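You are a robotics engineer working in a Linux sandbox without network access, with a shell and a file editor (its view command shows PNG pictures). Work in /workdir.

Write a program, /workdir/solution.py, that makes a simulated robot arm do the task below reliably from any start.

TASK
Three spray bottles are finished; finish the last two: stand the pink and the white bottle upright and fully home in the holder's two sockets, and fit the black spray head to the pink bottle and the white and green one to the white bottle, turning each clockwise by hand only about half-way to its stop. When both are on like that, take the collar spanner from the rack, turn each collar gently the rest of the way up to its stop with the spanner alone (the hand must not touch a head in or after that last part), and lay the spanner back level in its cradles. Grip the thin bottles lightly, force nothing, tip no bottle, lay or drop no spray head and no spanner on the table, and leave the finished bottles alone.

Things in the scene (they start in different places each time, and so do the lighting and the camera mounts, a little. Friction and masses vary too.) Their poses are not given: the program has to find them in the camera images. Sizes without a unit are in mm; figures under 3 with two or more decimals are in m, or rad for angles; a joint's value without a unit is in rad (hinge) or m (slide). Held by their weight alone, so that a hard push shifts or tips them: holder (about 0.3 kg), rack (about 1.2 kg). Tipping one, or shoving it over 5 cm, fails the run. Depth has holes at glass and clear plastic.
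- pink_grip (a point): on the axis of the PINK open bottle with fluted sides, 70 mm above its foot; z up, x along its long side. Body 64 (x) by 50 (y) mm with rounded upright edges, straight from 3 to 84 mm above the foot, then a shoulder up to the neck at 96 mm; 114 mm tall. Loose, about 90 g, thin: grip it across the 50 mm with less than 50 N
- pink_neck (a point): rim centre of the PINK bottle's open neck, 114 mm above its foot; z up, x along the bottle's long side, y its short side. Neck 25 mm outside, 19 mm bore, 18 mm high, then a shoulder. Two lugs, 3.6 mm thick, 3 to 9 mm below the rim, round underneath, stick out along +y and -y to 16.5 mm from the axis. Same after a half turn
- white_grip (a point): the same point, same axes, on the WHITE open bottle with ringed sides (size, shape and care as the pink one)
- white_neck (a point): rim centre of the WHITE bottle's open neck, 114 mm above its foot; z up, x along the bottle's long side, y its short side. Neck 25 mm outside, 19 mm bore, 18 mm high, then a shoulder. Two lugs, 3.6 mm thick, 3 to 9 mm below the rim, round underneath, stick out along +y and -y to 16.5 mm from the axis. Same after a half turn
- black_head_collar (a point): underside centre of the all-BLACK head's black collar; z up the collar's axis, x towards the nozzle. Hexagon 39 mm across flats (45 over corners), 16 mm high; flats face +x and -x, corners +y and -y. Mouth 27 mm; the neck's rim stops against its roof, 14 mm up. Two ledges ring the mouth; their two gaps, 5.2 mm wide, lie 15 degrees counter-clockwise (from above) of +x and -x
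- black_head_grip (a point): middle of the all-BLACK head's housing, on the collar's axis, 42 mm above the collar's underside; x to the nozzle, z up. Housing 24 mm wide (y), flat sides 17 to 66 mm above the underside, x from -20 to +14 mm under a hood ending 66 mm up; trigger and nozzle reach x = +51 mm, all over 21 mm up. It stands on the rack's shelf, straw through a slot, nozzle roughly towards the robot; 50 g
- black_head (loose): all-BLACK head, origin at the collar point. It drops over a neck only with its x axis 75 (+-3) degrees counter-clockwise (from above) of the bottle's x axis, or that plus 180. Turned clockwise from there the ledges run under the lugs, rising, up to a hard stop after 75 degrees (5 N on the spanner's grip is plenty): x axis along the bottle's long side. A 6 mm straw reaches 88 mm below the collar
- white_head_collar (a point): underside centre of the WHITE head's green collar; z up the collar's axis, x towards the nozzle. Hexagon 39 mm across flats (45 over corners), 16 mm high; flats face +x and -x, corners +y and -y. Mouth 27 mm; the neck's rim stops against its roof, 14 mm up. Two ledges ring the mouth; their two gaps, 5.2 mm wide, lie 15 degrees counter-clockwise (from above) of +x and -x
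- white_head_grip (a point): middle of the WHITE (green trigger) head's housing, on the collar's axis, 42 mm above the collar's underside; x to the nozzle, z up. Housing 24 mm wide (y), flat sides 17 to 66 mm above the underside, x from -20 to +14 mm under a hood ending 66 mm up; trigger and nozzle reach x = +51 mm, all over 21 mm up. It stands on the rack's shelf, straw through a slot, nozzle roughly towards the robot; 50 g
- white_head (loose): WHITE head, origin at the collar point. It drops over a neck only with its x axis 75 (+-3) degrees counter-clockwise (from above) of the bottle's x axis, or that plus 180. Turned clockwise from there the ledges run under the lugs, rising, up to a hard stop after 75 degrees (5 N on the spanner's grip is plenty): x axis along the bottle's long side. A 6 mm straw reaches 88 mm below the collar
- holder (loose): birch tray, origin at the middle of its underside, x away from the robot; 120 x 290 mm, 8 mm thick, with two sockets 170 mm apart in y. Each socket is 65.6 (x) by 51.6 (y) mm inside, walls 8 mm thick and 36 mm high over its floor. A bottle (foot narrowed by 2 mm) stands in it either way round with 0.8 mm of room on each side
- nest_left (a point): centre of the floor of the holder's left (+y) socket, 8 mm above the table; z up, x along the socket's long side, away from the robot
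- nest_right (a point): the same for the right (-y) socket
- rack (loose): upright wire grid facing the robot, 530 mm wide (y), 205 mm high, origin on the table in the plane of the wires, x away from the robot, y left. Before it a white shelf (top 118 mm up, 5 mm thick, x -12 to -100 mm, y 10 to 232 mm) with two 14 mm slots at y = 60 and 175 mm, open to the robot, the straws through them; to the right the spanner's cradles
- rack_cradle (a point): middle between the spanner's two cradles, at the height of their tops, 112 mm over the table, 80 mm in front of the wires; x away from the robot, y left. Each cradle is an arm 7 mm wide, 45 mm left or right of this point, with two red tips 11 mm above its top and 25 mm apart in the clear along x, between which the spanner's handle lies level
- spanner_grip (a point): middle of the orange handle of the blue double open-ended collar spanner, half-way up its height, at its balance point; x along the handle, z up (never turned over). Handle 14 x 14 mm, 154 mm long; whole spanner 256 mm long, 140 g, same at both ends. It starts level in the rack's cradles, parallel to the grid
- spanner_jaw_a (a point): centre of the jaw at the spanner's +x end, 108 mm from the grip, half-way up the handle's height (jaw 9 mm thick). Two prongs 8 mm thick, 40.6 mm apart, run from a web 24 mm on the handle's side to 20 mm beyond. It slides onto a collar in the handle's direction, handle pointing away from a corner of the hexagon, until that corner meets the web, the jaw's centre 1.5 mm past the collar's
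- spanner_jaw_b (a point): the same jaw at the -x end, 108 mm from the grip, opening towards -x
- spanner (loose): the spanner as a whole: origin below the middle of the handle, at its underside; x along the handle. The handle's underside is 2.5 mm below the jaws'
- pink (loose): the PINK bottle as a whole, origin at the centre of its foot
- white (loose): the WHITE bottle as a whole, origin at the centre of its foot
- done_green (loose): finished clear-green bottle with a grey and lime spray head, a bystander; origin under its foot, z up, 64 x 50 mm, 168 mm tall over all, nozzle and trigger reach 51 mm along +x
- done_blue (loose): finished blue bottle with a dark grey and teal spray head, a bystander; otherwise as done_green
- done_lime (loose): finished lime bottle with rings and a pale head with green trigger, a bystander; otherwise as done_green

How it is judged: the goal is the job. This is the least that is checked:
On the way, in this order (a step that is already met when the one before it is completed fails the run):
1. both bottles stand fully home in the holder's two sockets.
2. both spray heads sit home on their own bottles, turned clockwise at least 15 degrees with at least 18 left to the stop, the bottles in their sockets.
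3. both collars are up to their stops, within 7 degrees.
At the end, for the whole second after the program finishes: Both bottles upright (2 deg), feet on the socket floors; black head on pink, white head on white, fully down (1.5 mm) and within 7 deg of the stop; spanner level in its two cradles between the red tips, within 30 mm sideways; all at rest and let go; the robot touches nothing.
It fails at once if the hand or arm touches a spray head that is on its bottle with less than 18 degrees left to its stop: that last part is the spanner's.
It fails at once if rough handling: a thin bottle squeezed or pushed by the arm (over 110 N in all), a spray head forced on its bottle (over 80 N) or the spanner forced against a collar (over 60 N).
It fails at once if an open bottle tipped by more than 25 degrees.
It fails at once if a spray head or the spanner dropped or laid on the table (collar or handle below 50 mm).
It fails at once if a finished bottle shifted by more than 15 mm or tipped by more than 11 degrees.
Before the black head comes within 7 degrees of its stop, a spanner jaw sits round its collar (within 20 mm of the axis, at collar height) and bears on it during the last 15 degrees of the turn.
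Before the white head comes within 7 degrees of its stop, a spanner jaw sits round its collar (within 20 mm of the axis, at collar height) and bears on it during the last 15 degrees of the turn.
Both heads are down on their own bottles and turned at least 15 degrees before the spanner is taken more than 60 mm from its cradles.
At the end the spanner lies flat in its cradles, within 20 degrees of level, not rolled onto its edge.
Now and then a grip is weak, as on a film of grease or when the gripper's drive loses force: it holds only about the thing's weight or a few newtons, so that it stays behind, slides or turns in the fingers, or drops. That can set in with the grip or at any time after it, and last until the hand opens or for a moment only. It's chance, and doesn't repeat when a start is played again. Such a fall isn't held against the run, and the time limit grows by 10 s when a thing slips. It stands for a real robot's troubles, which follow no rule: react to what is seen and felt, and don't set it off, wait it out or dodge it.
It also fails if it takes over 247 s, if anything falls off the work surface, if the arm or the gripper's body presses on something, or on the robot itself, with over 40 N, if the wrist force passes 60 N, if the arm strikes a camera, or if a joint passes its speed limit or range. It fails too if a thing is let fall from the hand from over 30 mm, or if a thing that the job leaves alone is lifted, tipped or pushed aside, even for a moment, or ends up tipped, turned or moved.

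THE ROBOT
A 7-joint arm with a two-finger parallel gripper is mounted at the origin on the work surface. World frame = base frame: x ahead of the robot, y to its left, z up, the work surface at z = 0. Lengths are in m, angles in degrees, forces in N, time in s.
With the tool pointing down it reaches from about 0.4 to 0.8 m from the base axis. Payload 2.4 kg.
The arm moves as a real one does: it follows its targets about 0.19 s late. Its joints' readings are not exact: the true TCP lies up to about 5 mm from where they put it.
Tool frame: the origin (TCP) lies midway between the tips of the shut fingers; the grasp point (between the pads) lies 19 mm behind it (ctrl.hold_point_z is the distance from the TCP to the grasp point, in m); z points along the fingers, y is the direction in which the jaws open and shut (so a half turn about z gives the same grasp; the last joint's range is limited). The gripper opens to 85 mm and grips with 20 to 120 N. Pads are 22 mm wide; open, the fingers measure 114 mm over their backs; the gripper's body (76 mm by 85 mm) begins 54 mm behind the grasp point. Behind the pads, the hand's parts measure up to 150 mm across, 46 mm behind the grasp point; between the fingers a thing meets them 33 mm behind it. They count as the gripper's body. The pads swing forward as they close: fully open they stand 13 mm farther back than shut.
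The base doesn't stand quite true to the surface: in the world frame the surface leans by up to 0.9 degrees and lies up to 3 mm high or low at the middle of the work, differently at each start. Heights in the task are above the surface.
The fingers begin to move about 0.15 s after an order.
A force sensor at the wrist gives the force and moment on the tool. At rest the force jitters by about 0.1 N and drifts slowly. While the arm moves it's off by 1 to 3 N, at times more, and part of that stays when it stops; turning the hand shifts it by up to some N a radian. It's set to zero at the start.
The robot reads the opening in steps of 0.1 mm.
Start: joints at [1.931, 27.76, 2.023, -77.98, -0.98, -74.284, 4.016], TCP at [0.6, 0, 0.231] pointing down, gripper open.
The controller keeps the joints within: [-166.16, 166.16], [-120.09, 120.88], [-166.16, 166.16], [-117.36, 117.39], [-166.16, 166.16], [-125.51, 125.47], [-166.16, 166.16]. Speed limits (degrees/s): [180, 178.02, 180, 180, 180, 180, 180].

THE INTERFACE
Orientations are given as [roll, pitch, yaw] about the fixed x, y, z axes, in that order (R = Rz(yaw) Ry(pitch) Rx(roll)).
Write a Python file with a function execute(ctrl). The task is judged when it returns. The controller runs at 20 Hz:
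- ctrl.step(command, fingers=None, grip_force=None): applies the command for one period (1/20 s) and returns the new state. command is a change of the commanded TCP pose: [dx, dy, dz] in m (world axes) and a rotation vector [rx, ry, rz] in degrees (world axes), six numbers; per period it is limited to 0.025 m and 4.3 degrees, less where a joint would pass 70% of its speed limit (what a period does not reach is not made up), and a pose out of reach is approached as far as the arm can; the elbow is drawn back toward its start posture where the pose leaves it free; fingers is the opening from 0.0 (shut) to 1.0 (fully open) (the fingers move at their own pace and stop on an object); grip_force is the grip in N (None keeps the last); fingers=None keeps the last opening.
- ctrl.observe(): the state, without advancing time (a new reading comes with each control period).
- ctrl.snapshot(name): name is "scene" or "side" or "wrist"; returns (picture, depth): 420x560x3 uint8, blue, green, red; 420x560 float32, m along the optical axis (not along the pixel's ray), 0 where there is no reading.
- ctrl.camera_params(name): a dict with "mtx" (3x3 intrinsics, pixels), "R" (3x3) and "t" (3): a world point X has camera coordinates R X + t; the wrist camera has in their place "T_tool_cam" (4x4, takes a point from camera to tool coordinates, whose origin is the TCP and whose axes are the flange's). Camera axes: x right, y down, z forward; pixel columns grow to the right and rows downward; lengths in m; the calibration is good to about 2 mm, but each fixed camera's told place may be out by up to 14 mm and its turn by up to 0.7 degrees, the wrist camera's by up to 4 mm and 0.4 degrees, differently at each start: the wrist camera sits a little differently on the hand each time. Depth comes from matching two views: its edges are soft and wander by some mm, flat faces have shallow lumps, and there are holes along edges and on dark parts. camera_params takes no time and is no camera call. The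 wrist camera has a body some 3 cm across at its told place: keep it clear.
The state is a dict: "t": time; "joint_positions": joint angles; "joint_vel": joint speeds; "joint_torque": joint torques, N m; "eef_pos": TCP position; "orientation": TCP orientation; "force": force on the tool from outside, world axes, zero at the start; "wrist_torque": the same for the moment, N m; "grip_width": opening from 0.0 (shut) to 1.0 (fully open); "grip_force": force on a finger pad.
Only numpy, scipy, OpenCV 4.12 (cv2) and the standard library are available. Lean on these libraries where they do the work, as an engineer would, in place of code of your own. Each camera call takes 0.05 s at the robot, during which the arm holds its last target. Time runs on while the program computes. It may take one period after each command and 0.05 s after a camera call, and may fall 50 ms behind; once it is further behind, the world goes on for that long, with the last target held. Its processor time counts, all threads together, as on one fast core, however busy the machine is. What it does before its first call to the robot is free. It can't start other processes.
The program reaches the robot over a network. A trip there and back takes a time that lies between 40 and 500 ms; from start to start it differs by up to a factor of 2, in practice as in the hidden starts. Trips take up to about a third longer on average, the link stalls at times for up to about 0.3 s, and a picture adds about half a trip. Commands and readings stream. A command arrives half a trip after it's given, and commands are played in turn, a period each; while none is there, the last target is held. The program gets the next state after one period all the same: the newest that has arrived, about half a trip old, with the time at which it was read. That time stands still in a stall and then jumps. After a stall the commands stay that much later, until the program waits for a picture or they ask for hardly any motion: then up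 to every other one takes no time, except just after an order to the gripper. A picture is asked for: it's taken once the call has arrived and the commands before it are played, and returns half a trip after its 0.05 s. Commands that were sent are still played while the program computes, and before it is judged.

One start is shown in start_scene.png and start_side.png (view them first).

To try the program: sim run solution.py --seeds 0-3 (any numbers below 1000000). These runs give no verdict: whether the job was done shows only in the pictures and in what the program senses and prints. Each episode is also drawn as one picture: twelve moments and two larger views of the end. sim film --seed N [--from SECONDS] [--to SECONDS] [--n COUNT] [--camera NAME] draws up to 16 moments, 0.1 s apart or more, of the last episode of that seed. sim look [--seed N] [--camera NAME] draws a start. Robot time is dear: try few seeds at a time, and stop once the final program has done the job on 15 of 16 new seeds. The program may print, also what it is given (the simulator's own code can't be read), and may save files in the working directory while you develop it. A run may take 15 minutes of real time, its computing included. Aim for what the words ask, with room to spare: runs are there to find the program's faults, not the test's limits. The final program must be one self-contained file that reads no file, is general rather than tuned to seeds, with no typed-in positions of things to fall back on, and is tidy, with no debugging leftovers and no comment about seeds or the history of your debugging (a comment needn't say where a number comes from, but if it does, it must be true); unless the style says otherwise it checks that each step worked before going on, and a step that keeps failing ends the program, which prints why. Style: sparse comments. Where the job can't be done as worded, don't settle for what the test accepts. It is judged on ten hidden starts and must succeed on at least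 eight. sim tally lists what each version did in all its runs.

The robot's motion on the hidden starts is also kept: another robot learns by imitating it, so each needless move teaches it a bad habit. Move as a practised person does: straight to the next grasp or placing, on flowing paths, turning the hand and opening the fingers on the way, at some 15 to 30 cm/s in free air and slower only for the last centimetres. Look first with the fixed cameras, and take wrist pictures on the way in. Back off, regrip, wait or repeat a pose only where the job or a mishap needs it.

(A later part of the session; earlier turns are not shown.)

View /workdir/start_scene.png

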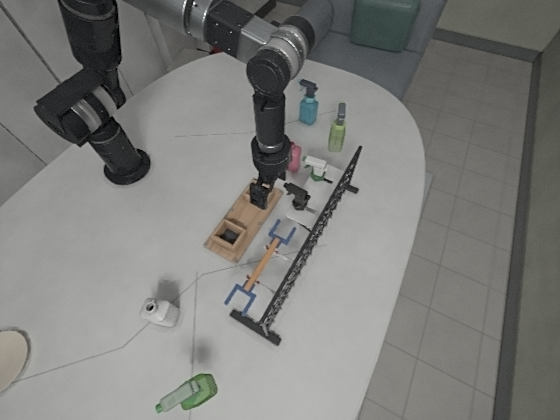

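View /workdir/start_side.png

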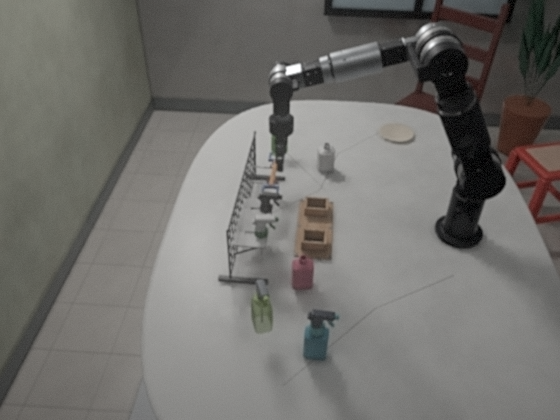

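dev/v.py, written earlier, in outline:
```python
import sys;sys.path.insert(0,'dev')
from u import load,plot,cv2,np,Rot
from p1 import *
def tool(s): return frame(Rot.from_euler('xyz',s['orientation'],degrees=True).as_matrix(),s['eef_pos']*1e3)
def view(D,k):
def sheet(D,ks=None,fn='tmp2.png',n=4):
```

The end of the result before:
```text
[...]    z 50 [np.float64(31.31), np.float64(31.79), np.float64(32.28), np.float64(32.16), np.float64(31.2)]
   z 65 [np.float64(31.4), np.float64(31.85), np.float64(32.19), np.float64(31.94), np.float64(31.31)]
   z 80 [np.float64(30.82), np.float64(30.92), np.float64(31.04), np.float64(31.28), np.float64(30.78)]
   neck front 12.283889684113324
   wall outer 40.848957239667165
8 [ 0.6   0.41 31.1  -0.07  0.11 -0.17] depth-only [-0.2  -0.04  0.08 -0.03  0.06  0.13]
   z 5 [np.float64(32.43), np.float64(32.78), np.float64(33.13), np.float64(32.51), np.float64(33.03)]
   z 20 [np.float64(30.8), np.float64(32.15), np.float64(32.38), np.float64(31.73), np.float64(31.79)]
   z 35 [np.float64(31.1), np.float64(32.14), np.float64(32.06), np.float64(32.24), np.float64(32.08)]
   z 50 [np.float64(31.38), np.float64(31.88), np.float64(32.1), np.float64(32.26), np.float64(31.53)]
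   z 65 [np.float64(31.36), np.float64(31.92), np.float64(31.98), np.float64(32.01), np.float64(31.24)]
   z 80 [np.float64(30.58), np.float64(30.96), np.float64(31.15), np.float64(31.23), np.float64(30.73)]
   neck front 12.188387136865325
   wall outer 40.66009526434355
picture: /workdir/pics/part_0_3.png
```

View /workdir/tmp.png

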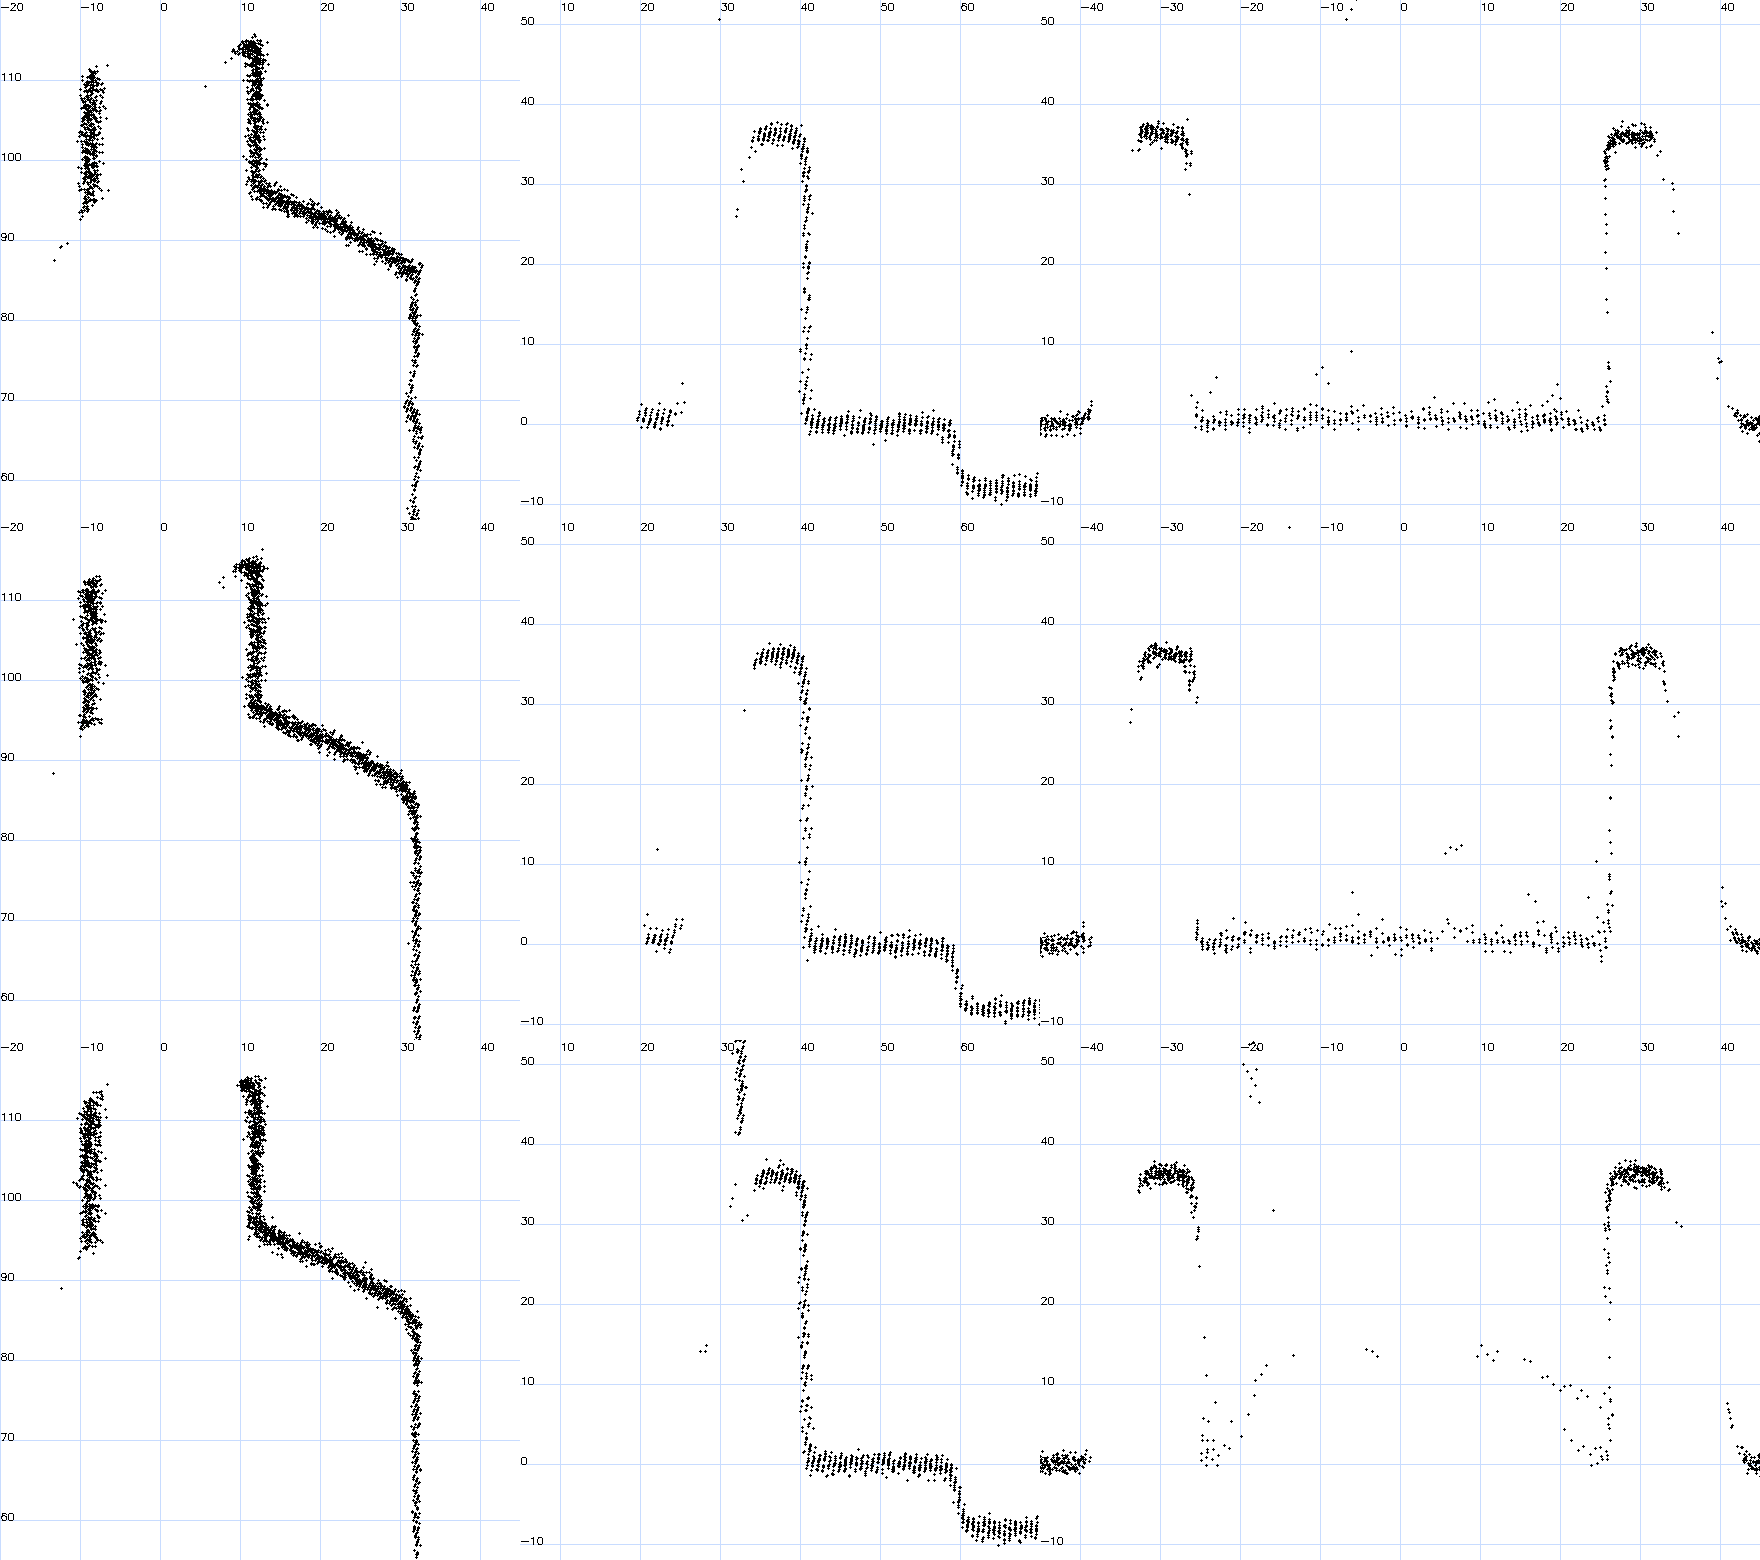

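```bash
cd /workdir; cat > dev/t4.py <<'E'
import sys;sys.path.insert(0,'dev')
from v import *
DOWN=twist([0,0,0,180,0,0])
def over(v,items,c,w=70,h=50,s=7):
    im=cv2.resize(v.picture[c[1]-h:c[1]+h,c[0]-w:c[0]+w],None,fx=s,fy=s,interpolation=cv2.INTER_CUBIC);im=(255*(im/255)**.7).astype(np.uint8)
    for T,X,col in items:
        q=(project(v.matrix,apply(inv(v.pose)@T,X))-[c[0]-w,c[1]-h]+.5)*s-.5
        for p in q: cv2.circle(im,tuple((p*16).astype(int)),16,col,-1,cv2.LINE_AA,4)
    return im
def poly(V,n=16): return np.vstack([np.linspace(a,b,n) for a,b in zip(V,np.roll(V,1,0))])
def rr(z,a=32,b=25,r=12.5):
    t=np.radians(np.arange(0,360,15)+7.5);return poly(np.c_[np.sign(np.cos(t))*(a-r)+r*np.cos(t),np.sign(np.sin(t))*(b-r)+r*np.sin(t),0*t+z],4)
if __name__=='__main__':
  D=load('r2');v=view(D,0);H=find_holder(v);rows=[]
  for k,side in ((4,-1),(7,1)):
    v=view(D,k);B,s=v.fit(BOTTLE,v.tool@inv(shift(z=58)@DOWN),(6,.3,6,.3,6,.3));H1,s=v.fit(HOLDER,H,(3,3,2,.1,.1,1.5),(6,4,3,2.5,2.5),(6,4,3,2));S=H1@shift(0,85*side,8)
    rect=lambda a,b,z:poly(np.array([[a,b,z],[-a,b,z],[-a,-b,z],[a,-b,z]]))
    it=[(B,rr(3),(0,255,0)),(B,rr(84),(255,0,0)),(S,rect(32.8,25.8,36),(0,255,255)),(S,rect(40.8,33.8,36),(0,255,255)),(H1,rect(60,145,8),(0,0,255)),(B,ring(12.5,114,40),(0,255,0)),(B,ring(9.5,114,40),(0,255,0))]
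    rows.append(over(v,it,(260,175),65,50))
  for k in (10,13):
    v=view(D,k);B,s=v.fit(HEAD,v.tool@inv(shift(x=-1,z=23,yaw=180)@DOWN),(6,.3,6,.3,6,.3))
    rows.append(over(v,[(B,poly(ring(22.52,0,6,30)),(0,0,255)),(B,poly(ring(22.52,16,6,30)),(255,255,0)),(B,ring(3,-88,12),(0,255,0))],(270,225),65,50))
  cv2.imwrite('tmp.png',np.vstack([np.hstack(rows[:2]),np.hstack(rows[2:])]))
E
python3 dev/t4.py
```

View /workdir/tmp.png

View /workdir/pics/part_0_3.png

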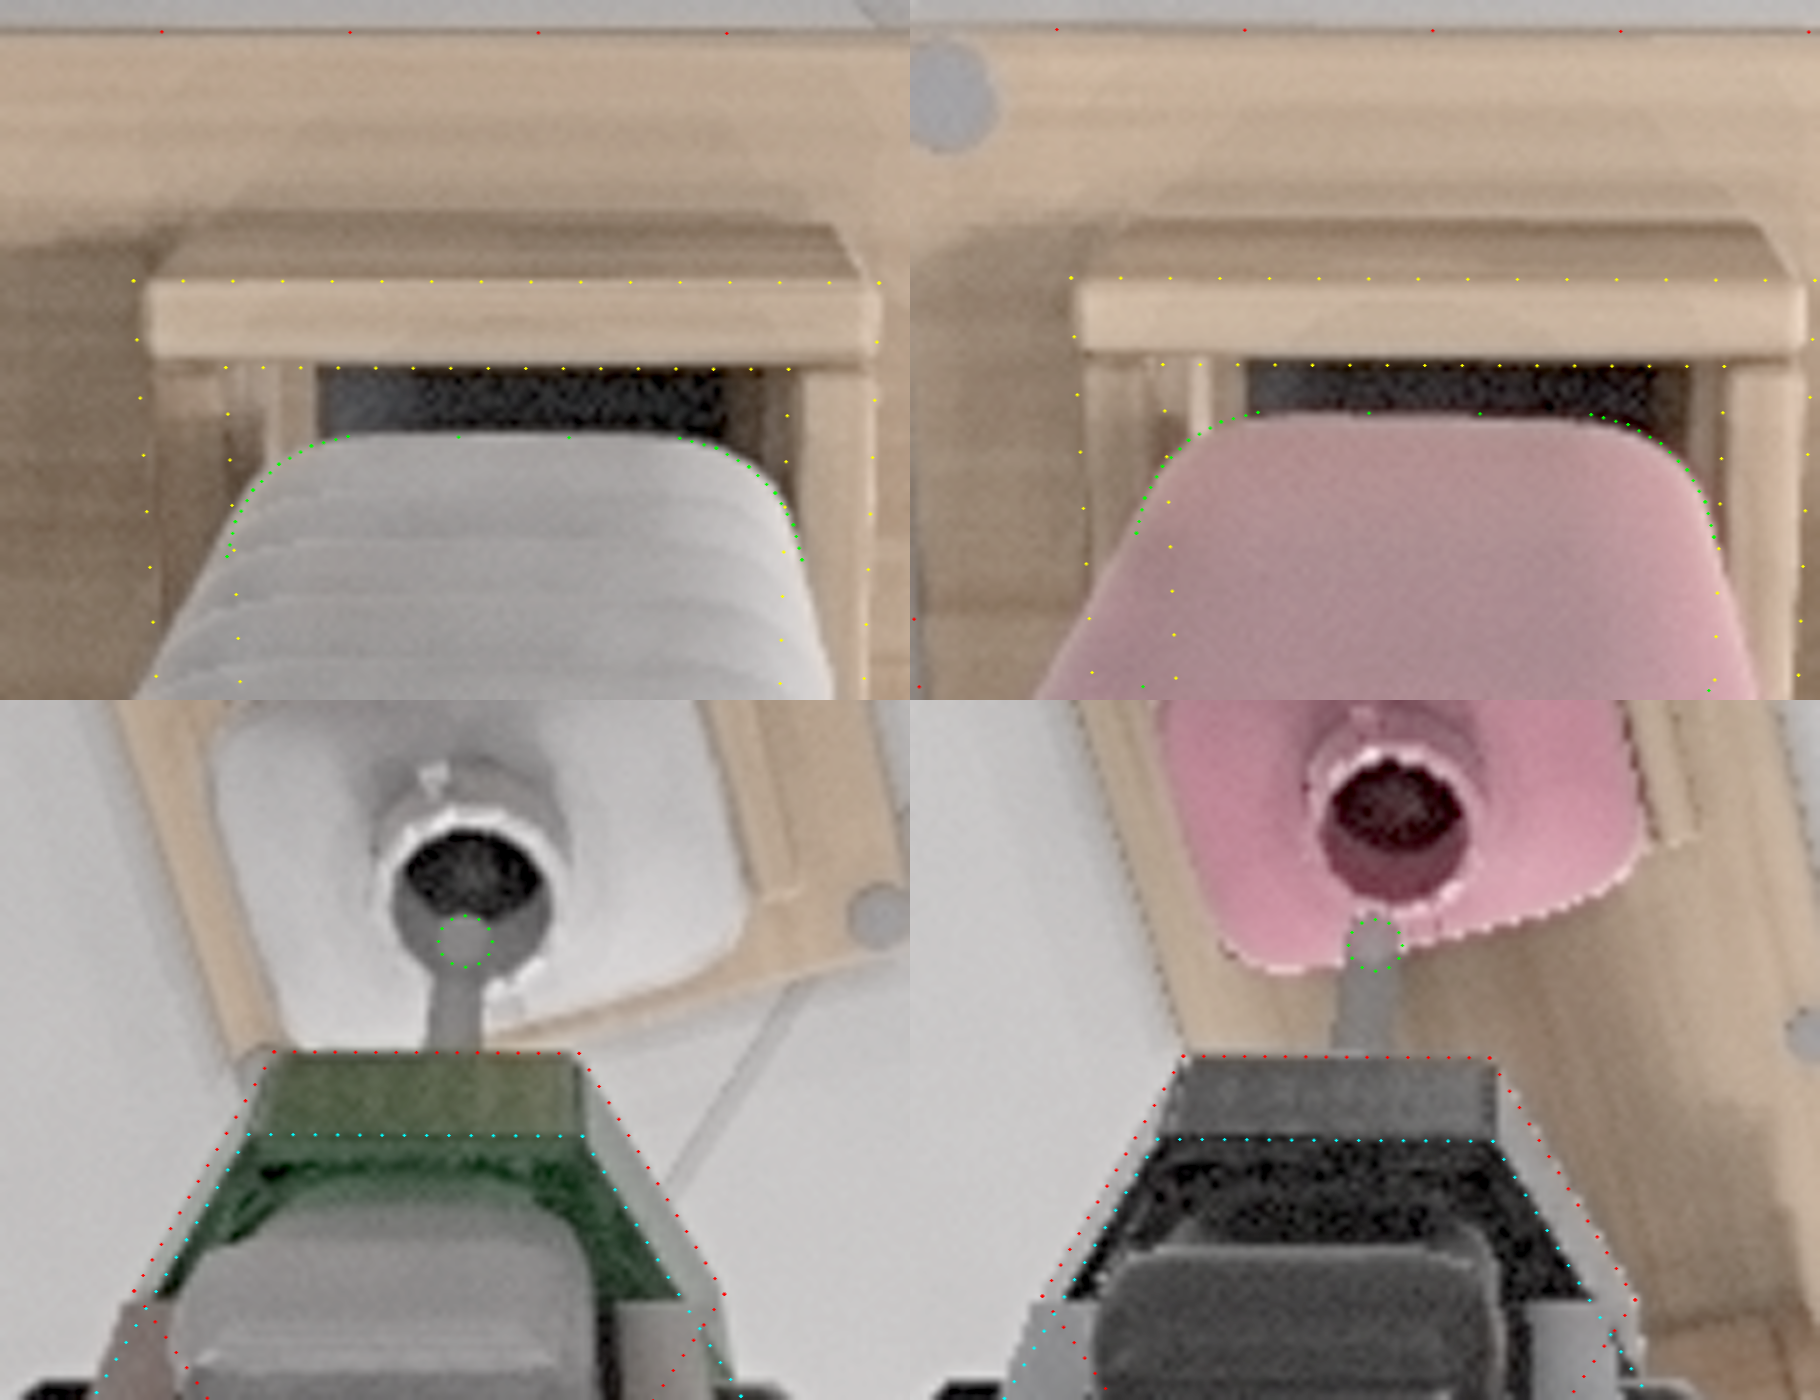

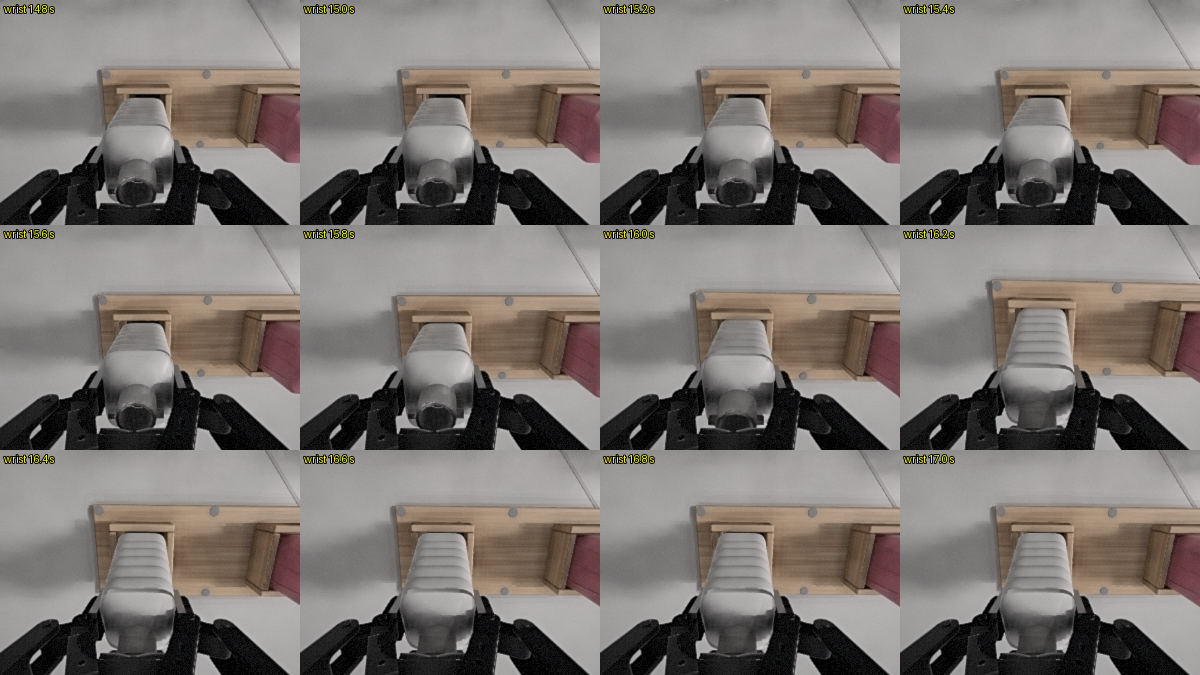

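```bash
cd /workdir; cat > dev/t5.py <<'E'
import sys;sys.path.insert(0,'dev')
from v import *
for n in sys.argv[1:]:
  D=load('r'+n);v=view(D,0);H=find_holder(v)
  for k in range(3,15):
    if D['shots'][k][0]!='wrist': continue
    v=view(D,k);H1,s=v.fit(HOLDER,H,(3,3,2,.1,.1,1.5),(6,4,3,2.5,2.5),(6,4,3,2));H2,s=v.fit(HOLDER._replace(outlines=()),H,(3,3,2,.1,.1,1.5),(6,4,3,2.5,2.5))
    print(k,v.tool[:3,3],[offset(H@shift(y=y),H1@shift(y=y))[[0,1,2,5]] for y in (-85,85)],offset(H1,H2)[[0,1,5]],D['shots'][k][1][3]['joint_positions'])
E
python3 dev/t5.py 2;  python3 - <<'E'
import sys;sys.path.insert(0,'dev')
from v import *
for n,a,b in (('r2',6,8.2),):
  D=load(n)
  for g,s,st,f in D['log']:
    if a<st['t']<b: M=inv(D['level'])@tool(st);print('%.2f'%st['t'],g[:3,3],offset(M,g)[3:],M[:3,3]-g[:3,3],st['force'],st['wrist_torque'],st['joint_vel'].round(1))
  for g,s,st,f in D['log']:
    if 14.7<st['t']<15.9: M=inv(D['level'])@tool(st);print('%.2f'%st['t'],offset(M,g)[3:],st['joint_vel'].round(1))
E
```

```text
3 [ 482.25 -261.22  176.05] [array([0.08, 1.27, 0.54, 0.05]), array([-0.06,  1.27,  0.69,  0.05])] [ 0.18  0.32 -0.23] [-22.49  26.07  -4.07 -90.62   2.78 -63.65 -27.28]
4 [477.95 -94.43 116.24] [array([-0.1 ,  0.68,  0.44,  0.01]), array([-0.14,  0.68,  0.23,  0.01])] [-0.06  0.45 -0.07] [  -4.86   22.99   -3.69 -104.86    2.77  -52.24   -6.49]
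5 [479.85 -93.06  66.94] [array([0.26, 0.89, 0.75, 0.06]), array([0.07, 0.89, 0.62, 0.06])] [ 0.05  0.27 -0.02] [  -4.81   27.47   -3.48 -106.9     3.34  -45.59   -6.95]
6 [496.13 317.21 175.49] [array([ 1.38, -0.12, -0.03,  0.11]), array([ 1.05, -0.12, -0.24,  0.11])] [ 0.23 -0.31  0.09] [ 31.28  27.75   5.95 -86.25  -2.46 -65.68  37.58]
7 [487.8   76.58 116.55] [array([ 0.21, -0.39,  0.1 ,  0.04]), array([ 0.08, -0.39,  0.09,  0.04])] [ 0.04 -0.17  0.04] [  17.46   23.93   -6.54 -103.34    4.19  -52.68   12.35]
8 [487.08  75.54  97.19] [array([-0.25, -0.69,  0.44,  0.21]), array([-0.87, -0.69,  0.32,  0.21])] [-0.02 -0.04  0.13] [  16.73   25.36   -5.73 -104.49    4.11  -50.17   12.11]
9 [648.29  80.93 222.97] [array([-0.14, -0.27, -0.22,  0.79]), array([-2.48, -0.29, -0.14,  0.79])] [-0.13 -0.9   0.1 ] [  8.5   35.17   1.75 -67.94  -0.28 -76.75   9.62]
10 [477.77 -92.49 244.97] [array([-0.32,  0.86, -0.13,  0.77]), array([-2.61,  0.84, -0.18,  0.77])] [-0.21  0.05 -0.67] [ -9.    13.64   1.42 -96.64   0.53 -69.8  -79.6 ]
11 [478.86 -93.08 131.  ] [array([-0.54,  0.8 ,  0.47,  0.6 ]), array([-2.31,  0.8 ,  0.35,  0.6 ])] [ 0.13  0.15 -0.16] [  -0.93   23.07   -8.7  -102.74    5.44  -54.61  -46.29]
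12 [653.39 196.28 222.58] [array([-0.33,  0.  , -0.53,  0.69]), array([-2.38, -0.01, -0.44,  0.69])] [ 0.09 -0.06  0.09] [ 19.21  39.45  -0.26 -60.81   0.82 -79.44  28.86]
13 [485.11  77.78 275.27] [array([0.48, 0.3 , 0.15, 0.7 ]), array([-1.61,  0.29, -0.06,  0.7 ])] [ 0.12 -0.07 -0.17] [  8.76  12.22   4.19 -93.55  -0.19 -74.29 -59.45]
14 [487.75  76.59 159.99] [array([-0.1 ,  0.1 ,  0.1 ,  0.73]), array([-2.26,  0.08, -0.05,  0.73])] [-0.19 -0.46 -0.05] [  18.19   20.94   -7.56 -100.44    4.07  -58.78  -22.56]
6.03 [478.01 -94.01 115.79] [ 0.03 -0.08 -0.12] [ 0.22 -0.95  0.99] [-0.2   0.08 -0.83] [-0.  0. -0.] [ 0.4  0.  -0.2 -0.2  0.2  0.2  0.4]
6.09 [478.01 -94.01 115.79] [ 0.02 -0.08 -0.13] [ 0.16 -0.83  0.93] [-0.22 -0.04 -0.99] [-0.01  0.    0.  ] [ 0.4  0.1 -0.2 -0.1  0.1  0.   0.2]
6.33 [478.03 -94.01 115.68] [ 0.01 -0.01 -0.1 ] [-0.12 -0.31  0.45] [ 0.15 -0.25 -1.12] [-0.    0.01  0.01] [ 0.2  0.1 -0.  -0.  -0.1  0.1  0. ]
6.39 [478.13 -93.97 115.21] [ 0.01 -0.   -0.1 ] [-0.2  -0.27  0.88] [ 0.07 -0.26 -1.23] [ 0.   -0.    0.01] [ 0.2  0.1 -0.1 -0.1  0.   0.  -0. ]
6.43 [478.33 -93.9  114.14] [ 0.    0.02 -0.1 ] [-0.43 -0.27  1.9 ] [ 0.17 -0.35 -0.96] [-0.01 -0.01 -0.  ] [ 0.2  0.  -0.  -0.1  0.1  0.  -0. ]
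6.47 [478.64 -93.79 112.47] [-0.    0.05 -0.09] [-0.73 -0.33  3.55] [ 0.08 -0.2  -0.95] [-0.01  0.    0.01] [ 0.1  0.2 -0.  -0.1 -0.   0.  -0. ]
6.53 [478.97 -93.68 110.44] [-0.01  0.08 -0.1 ] [-1.04 -0.42  5.48] [ 0.09 -0.42 -1.11] [-0.01  0.    0.  ] [ 0.2  0.3 -0.  -0.1  0.2  0.5  0. ]
6.59 [479.23 -93.58 108.39] [-0.01  0.08 -0.1 ] [-1.16 -0.45  7.18] [-0.02 -0.27 -0.92] [-0.01  0.01 -0.01] [ 0.2  0.8  0.  -0.3  0.1  1.7  0. ]
6.63 [479.39 -93.53 106.59] [-0.01  0.08 -0.1 ] [-1.15 -0.47  8.49] [-0.31 -0.38 -1.05] [-0.01 -0.   -0.  ] [ 0.1  1.4  0.1 -0.6  0.2  2.5 -0. ]
6.69 [479.44 -93.51 105.05] [-0.    0.05 -0.09] [-0.95 -0.43  8.83] [ 0.01 -0.12 -1.27] [-0.    0.   -0.01] [ 0.3  2.3  0.  -1.   0.2  3.8  0. ]
6.73 [479.45 -93.51 103.62] [ 0.    0.04 -0.09] [-0.78 -0.41  9.06] [ 0.57 -0.01 -1.14] [-0.   -0.    0.01] [ 0.2  2.9 -0.  -1.3  0.3  4.4 -0.5]
6.79 [479.45 -93.51 102.22] [ 0.01  0.04 -0.09] [-0.64 -0.35  8.44] [ 0.51  0.28 -1.01] [-0.02  0.   -0.  ] [ 0.2  3.3 -0.  -1.4  0.3  4.7 -0.2]
6.83 [479.45 -93.51 100.76] [ 0.01  0.04 -0.09] [-0.6  -0.36  8.38] [ 0.4  -0.07 -0.78] [-0.02  0.    0.  ] [ 0.1  3.2  0.  -1.5  0.3  4.6 -0.2]
6.89 [479.45 -93.51  99.08] [ 0.02  0.05 -0.09] [-0.55 -0.35  8.05] [ 0.34 -0.14 -0.44] [-0.01  0.01  0.  ] [ 0.1  3.   0.  -1.5  0.3  4.3 -0.3]
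6.94 [479.45 -93.51  96.96] [ 0.02  0.05 -0.09] [-0.52 -0.35  8.54] [ 0.25  0.14 -0.71] [-0.01  0.01  0.01] [ 0.1  2.7 -0.  -1.3  0.3  4.2 -0.2]
6.99 [479.45 -93.51  94.29] [ 0.02  0.04 -0.08] [-0.44 -0.36  9.74] [ 0.   -0.45 -0.81] [ 0.   -0.    0.01] [ 0.1  2.6  0.  -1.4  0.4  4.1 -0.3]
7.03 [479.45 -93.51  91.08] [ 0.02  0.03 -0.08] [-0.39 -0.4  11.73] [-0.05  0.19 -0.95] [-0.01 -0.   -0.  ] [ 0.   2.6  0.  -1.4  0.3  4.2 -0.3]
7.09 [479.45 -93.51  87.52] [ 0.03  0.01 -0.08] [-0.27 -0.43 13.51] [-0.   -0.08 -0.96] [ 0.  0. -0.] [-0.   2.8 -0.  -1.5  0.4  4.7 -0.3]
7.14 [479.45 -93.51  83.8 ] [ 0.03  0.   -0.08] [-0.21 -0.46 15.54] [ 0.91 -0.1  -0.39] [-0. -0. -0.] [-0.   3.2  0.1 -1.7  0.5  5.3 -0.4]
7.19 [479.45 -93.51  80.12] [ 0.03 -0.02 -0.08] [-0.11 -0.5  17.17] [ 0.39 -0.13 -0.72] [-0.01 -0.   -0.01] [ 0.   4.   0.  -1.9  0.5  6.4 -0.4]
7.23 [479.45 -93.51  76.75] [ 0.04 -0.03 -0.08] [-0.06 -0.54 18.52] [-0.04 -0.2  -0.4 ] [-0.01  0.    0.01] [-0.   4.7  0.  -2.4  0.6  7.3 -0.5]
7.28 [479.45 -93.51  73.95] [ 0.04 -0.03 -0.07] [-0.03 -0.5  18.47] [-0.22 -0.6  -0.11] [-0.02  0.01 -0.  ] [ 0.1  5.5  0.5 -2.7  0.6  8.1 -0.5]
7.34 [479.45 -93.51  71.84] [ 0.03 -0.02 -0.04] [ 0.   -0.21 16.73] [-0.88  0.02 -1.03] [-0.01  0.   -0.01] [ 0.   6.2  0.7 -2.8  0.7  8.7 -0.6]
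7.38 [479.45 -93.51  70.4 ] [ 0.02 -0.01 -0.02] [ 0.    0.03 15.26] [-0.32 -0.01 -1.03] [-0.01  0.   -0.  ] [ 0.   6.3  0.9 -2.9  0.7  9.  -0.6]
7.44 [479.45 -93.51  69.4 ] [0.01 0.02 0.01] [-0.05  0.37 12.18] [-0.03 -0.72 -0.75] [-0.07  0.01 -0.02] [ 0.   6.2  0.6 -2.8  0.4  8.5 -0.5]
7.48 [479.45 -93.51  68.58] [0.02 0.04 0.03] [-0.11  0.42 10.29] [ 0.2  -0.97 -1.07] [-0.15  0.01 -0.03] [ 0.   5.6  0.4 -2.5  0.3  7.8 -0.5]
7.53 [479.45 -93.51  67.86] [0.01 0.06 0.04] [-0.17  0.51  8.17] [ 0.23 -0.98 -0.72] [-0.16  0.01 -0.02] [-0.   4.8  0.3 -2.   0.6  6.4 -0.3]
7.58 [479.45 -93.51  67.27] [0.01 0.07 0.06] [-0.2   0.66  6.45] [ 0.3  -0.89 -0.57] [-0.15  0.   -0.01] [-0.1  3.8  0.2 -1.6  0.6  5.3 -0.4]
7.64 [479.45 -93.51  66.87] [0.   0.07 0.07] [-0.14  0.75  4.83] [ 0.21 -0.81 -0.88] [-0.14  0.01 -0.02] [-0.1  2.7  0.3 -1.   0.5  4.  -0.3]
7.69 [479.45 -93.51  66.65] [-0.    0.05  0.06] [-0.05  0.76  3.79] [-0.2  -0.57 -1.01] [-0.11  0.01 -0.01] [-0.2  2.   0.1 -0.8  0.5  3.2 -0.2]
7.73 [479.45 -93.51  66.57] [-0.01  0.03  0.06] [0.04 0.75 3.04] [-0.08 -0.38 -1.27] [-0.05  0.   -0.  ] [-0.2  1.6  0.2 -0.7  0.4  2.7 -0.4]
7.78 [479.45 -93.51  66.56] [-0.02  0.02  0.05] [0.09 0.74 2.37] [-0.06  0.17 -1.25] [-0.01  0.    0.  ] [-0.2  1.4  0.2 -0.6  0.4  2.3 -0.3]
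7.84 [479.45 -93.51  66.56] [-0.02  0.    0.04] [0.15 0.65 1.51] [-0.51 -0.48 -1.37] [-0.01 -0.01  0.01] [-0.2  1.  -0.  -0.4  0.2  1.5 -0.2]
7.89 [479.45 -93.51  66.56] [-0.02 -0.    0.04] [0.17 0.57 1.05] [-0.12 -0.43 -1.08] [-0.    0.01 -0.  ] [-0.2  0.8  0.  -0.3  0.2  1.2 -0.3]
7.94 [479.45 -93.51  66.56] [-0.02 -0.01  0.03] [0.18 0.49 0.73] [ 0.02 -0.2  -1.08] [-0.01  0.01  0.01] [-0.2  0.5  0.1 -0.1  0.1  0.8 -0.2]
7.98 [479.45 -93.51  66.56] [-0.02 -0.02  0.03] [0.22 0.46 0.58] [ 0.01 -0.03 -0.97] [-0.01  0.01 -0.  ] [-0.1  0.4  0.1 -0.1  0.1  0.4 -0.1]
14.72 [-0.02 -0.02  0.08] [-0.8  0.1 -0.1 -0.4 -0.   0.6 -0.1]
14.76 [-0.02 -0.02  0.05] [-0.6  0.1 -0.  -0.3 -0.   0.4 -0.1]
15.00 [-0.01 -0.01 -0.08] [-0.4  0.1 -0.  -0.2  0.   0.1 -0. ]
15.05 [-0.01 -0.   -0.12] [-0.4 -0.   0.3 -0.1 -0.   0.   0.2]
15.11 [-0.01 -0.01 -0.14] [-0.3  0.   0.6 -0.   0.1  0.1  0.2]
15.16 [-0.02 -0.02 -0.17] [-0.3 -0.   0.6  0.   0.   0.2  0. ]
15.20 [-0.01 -0.04 -0.19] [-0.4 -0.   0.7 -0.3 -0.6  0.4  0. ]
15.26 [ 0.   -0.07 -0.2 ] [-0.6  0.3  0.6 -0.6 -0.4  1.3 -0. ]
15.29 [ 0.01 -0.09 -0.22] [-0.7  0.7  0.7 -0.9 -0.2  1.8 -0. ]
15.36 [ 0.   -0.1  -0.21] [-0.8  1.8  0.8 -1.5 -0.   3.3 -1. ]
15.41 [ 0.01 -0.09 -0.17] [-1.1  2.6  1.  -2.1 -0.1  4.2 -1.1]
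15.45 [ 0.02 -0.07 -0.13] [-1.1  2.9  1.  -2.2 -0.   4.5 -1.2]
15.51 [ 0.03 -0.03 -0.09] [-1.   3.   0.9 -2.1 -0.   4.4 -0.9]
15.56 [ 0.05 -0.   -0.06] [-1.   2.8  0.9 -1.9  0.   4.3 -0.7]
15.61 [ 0.06  0.01 -0.03] [-0.8  2.6  0.8 -1.7 -0.   4.1 -0.5]
15.64 [ 0.06  0.02 -0.02] [-0.6  2.5  0.7 -1.6 -0.1  4.  -0.4]
15.70 [ 0.07  0.01 -0.  ] [-0.5  2.4  0.7 -1.5  0.   4.  -0.4]
15.76 [ 0.07 -0.    0.02] [-0.5  2.5  0.8 -1.6  0.   4.4 -0.3]
15.81 [ 0.06 -0.02  0.02] [-0.5  3.   0.8 -1.8  0.8  5.1 -0.4]
15.86 [ 0.04 -0.02  0.01] [-0.6  3.1  0.8 -1.5  0.5  4.1  0.2]
```

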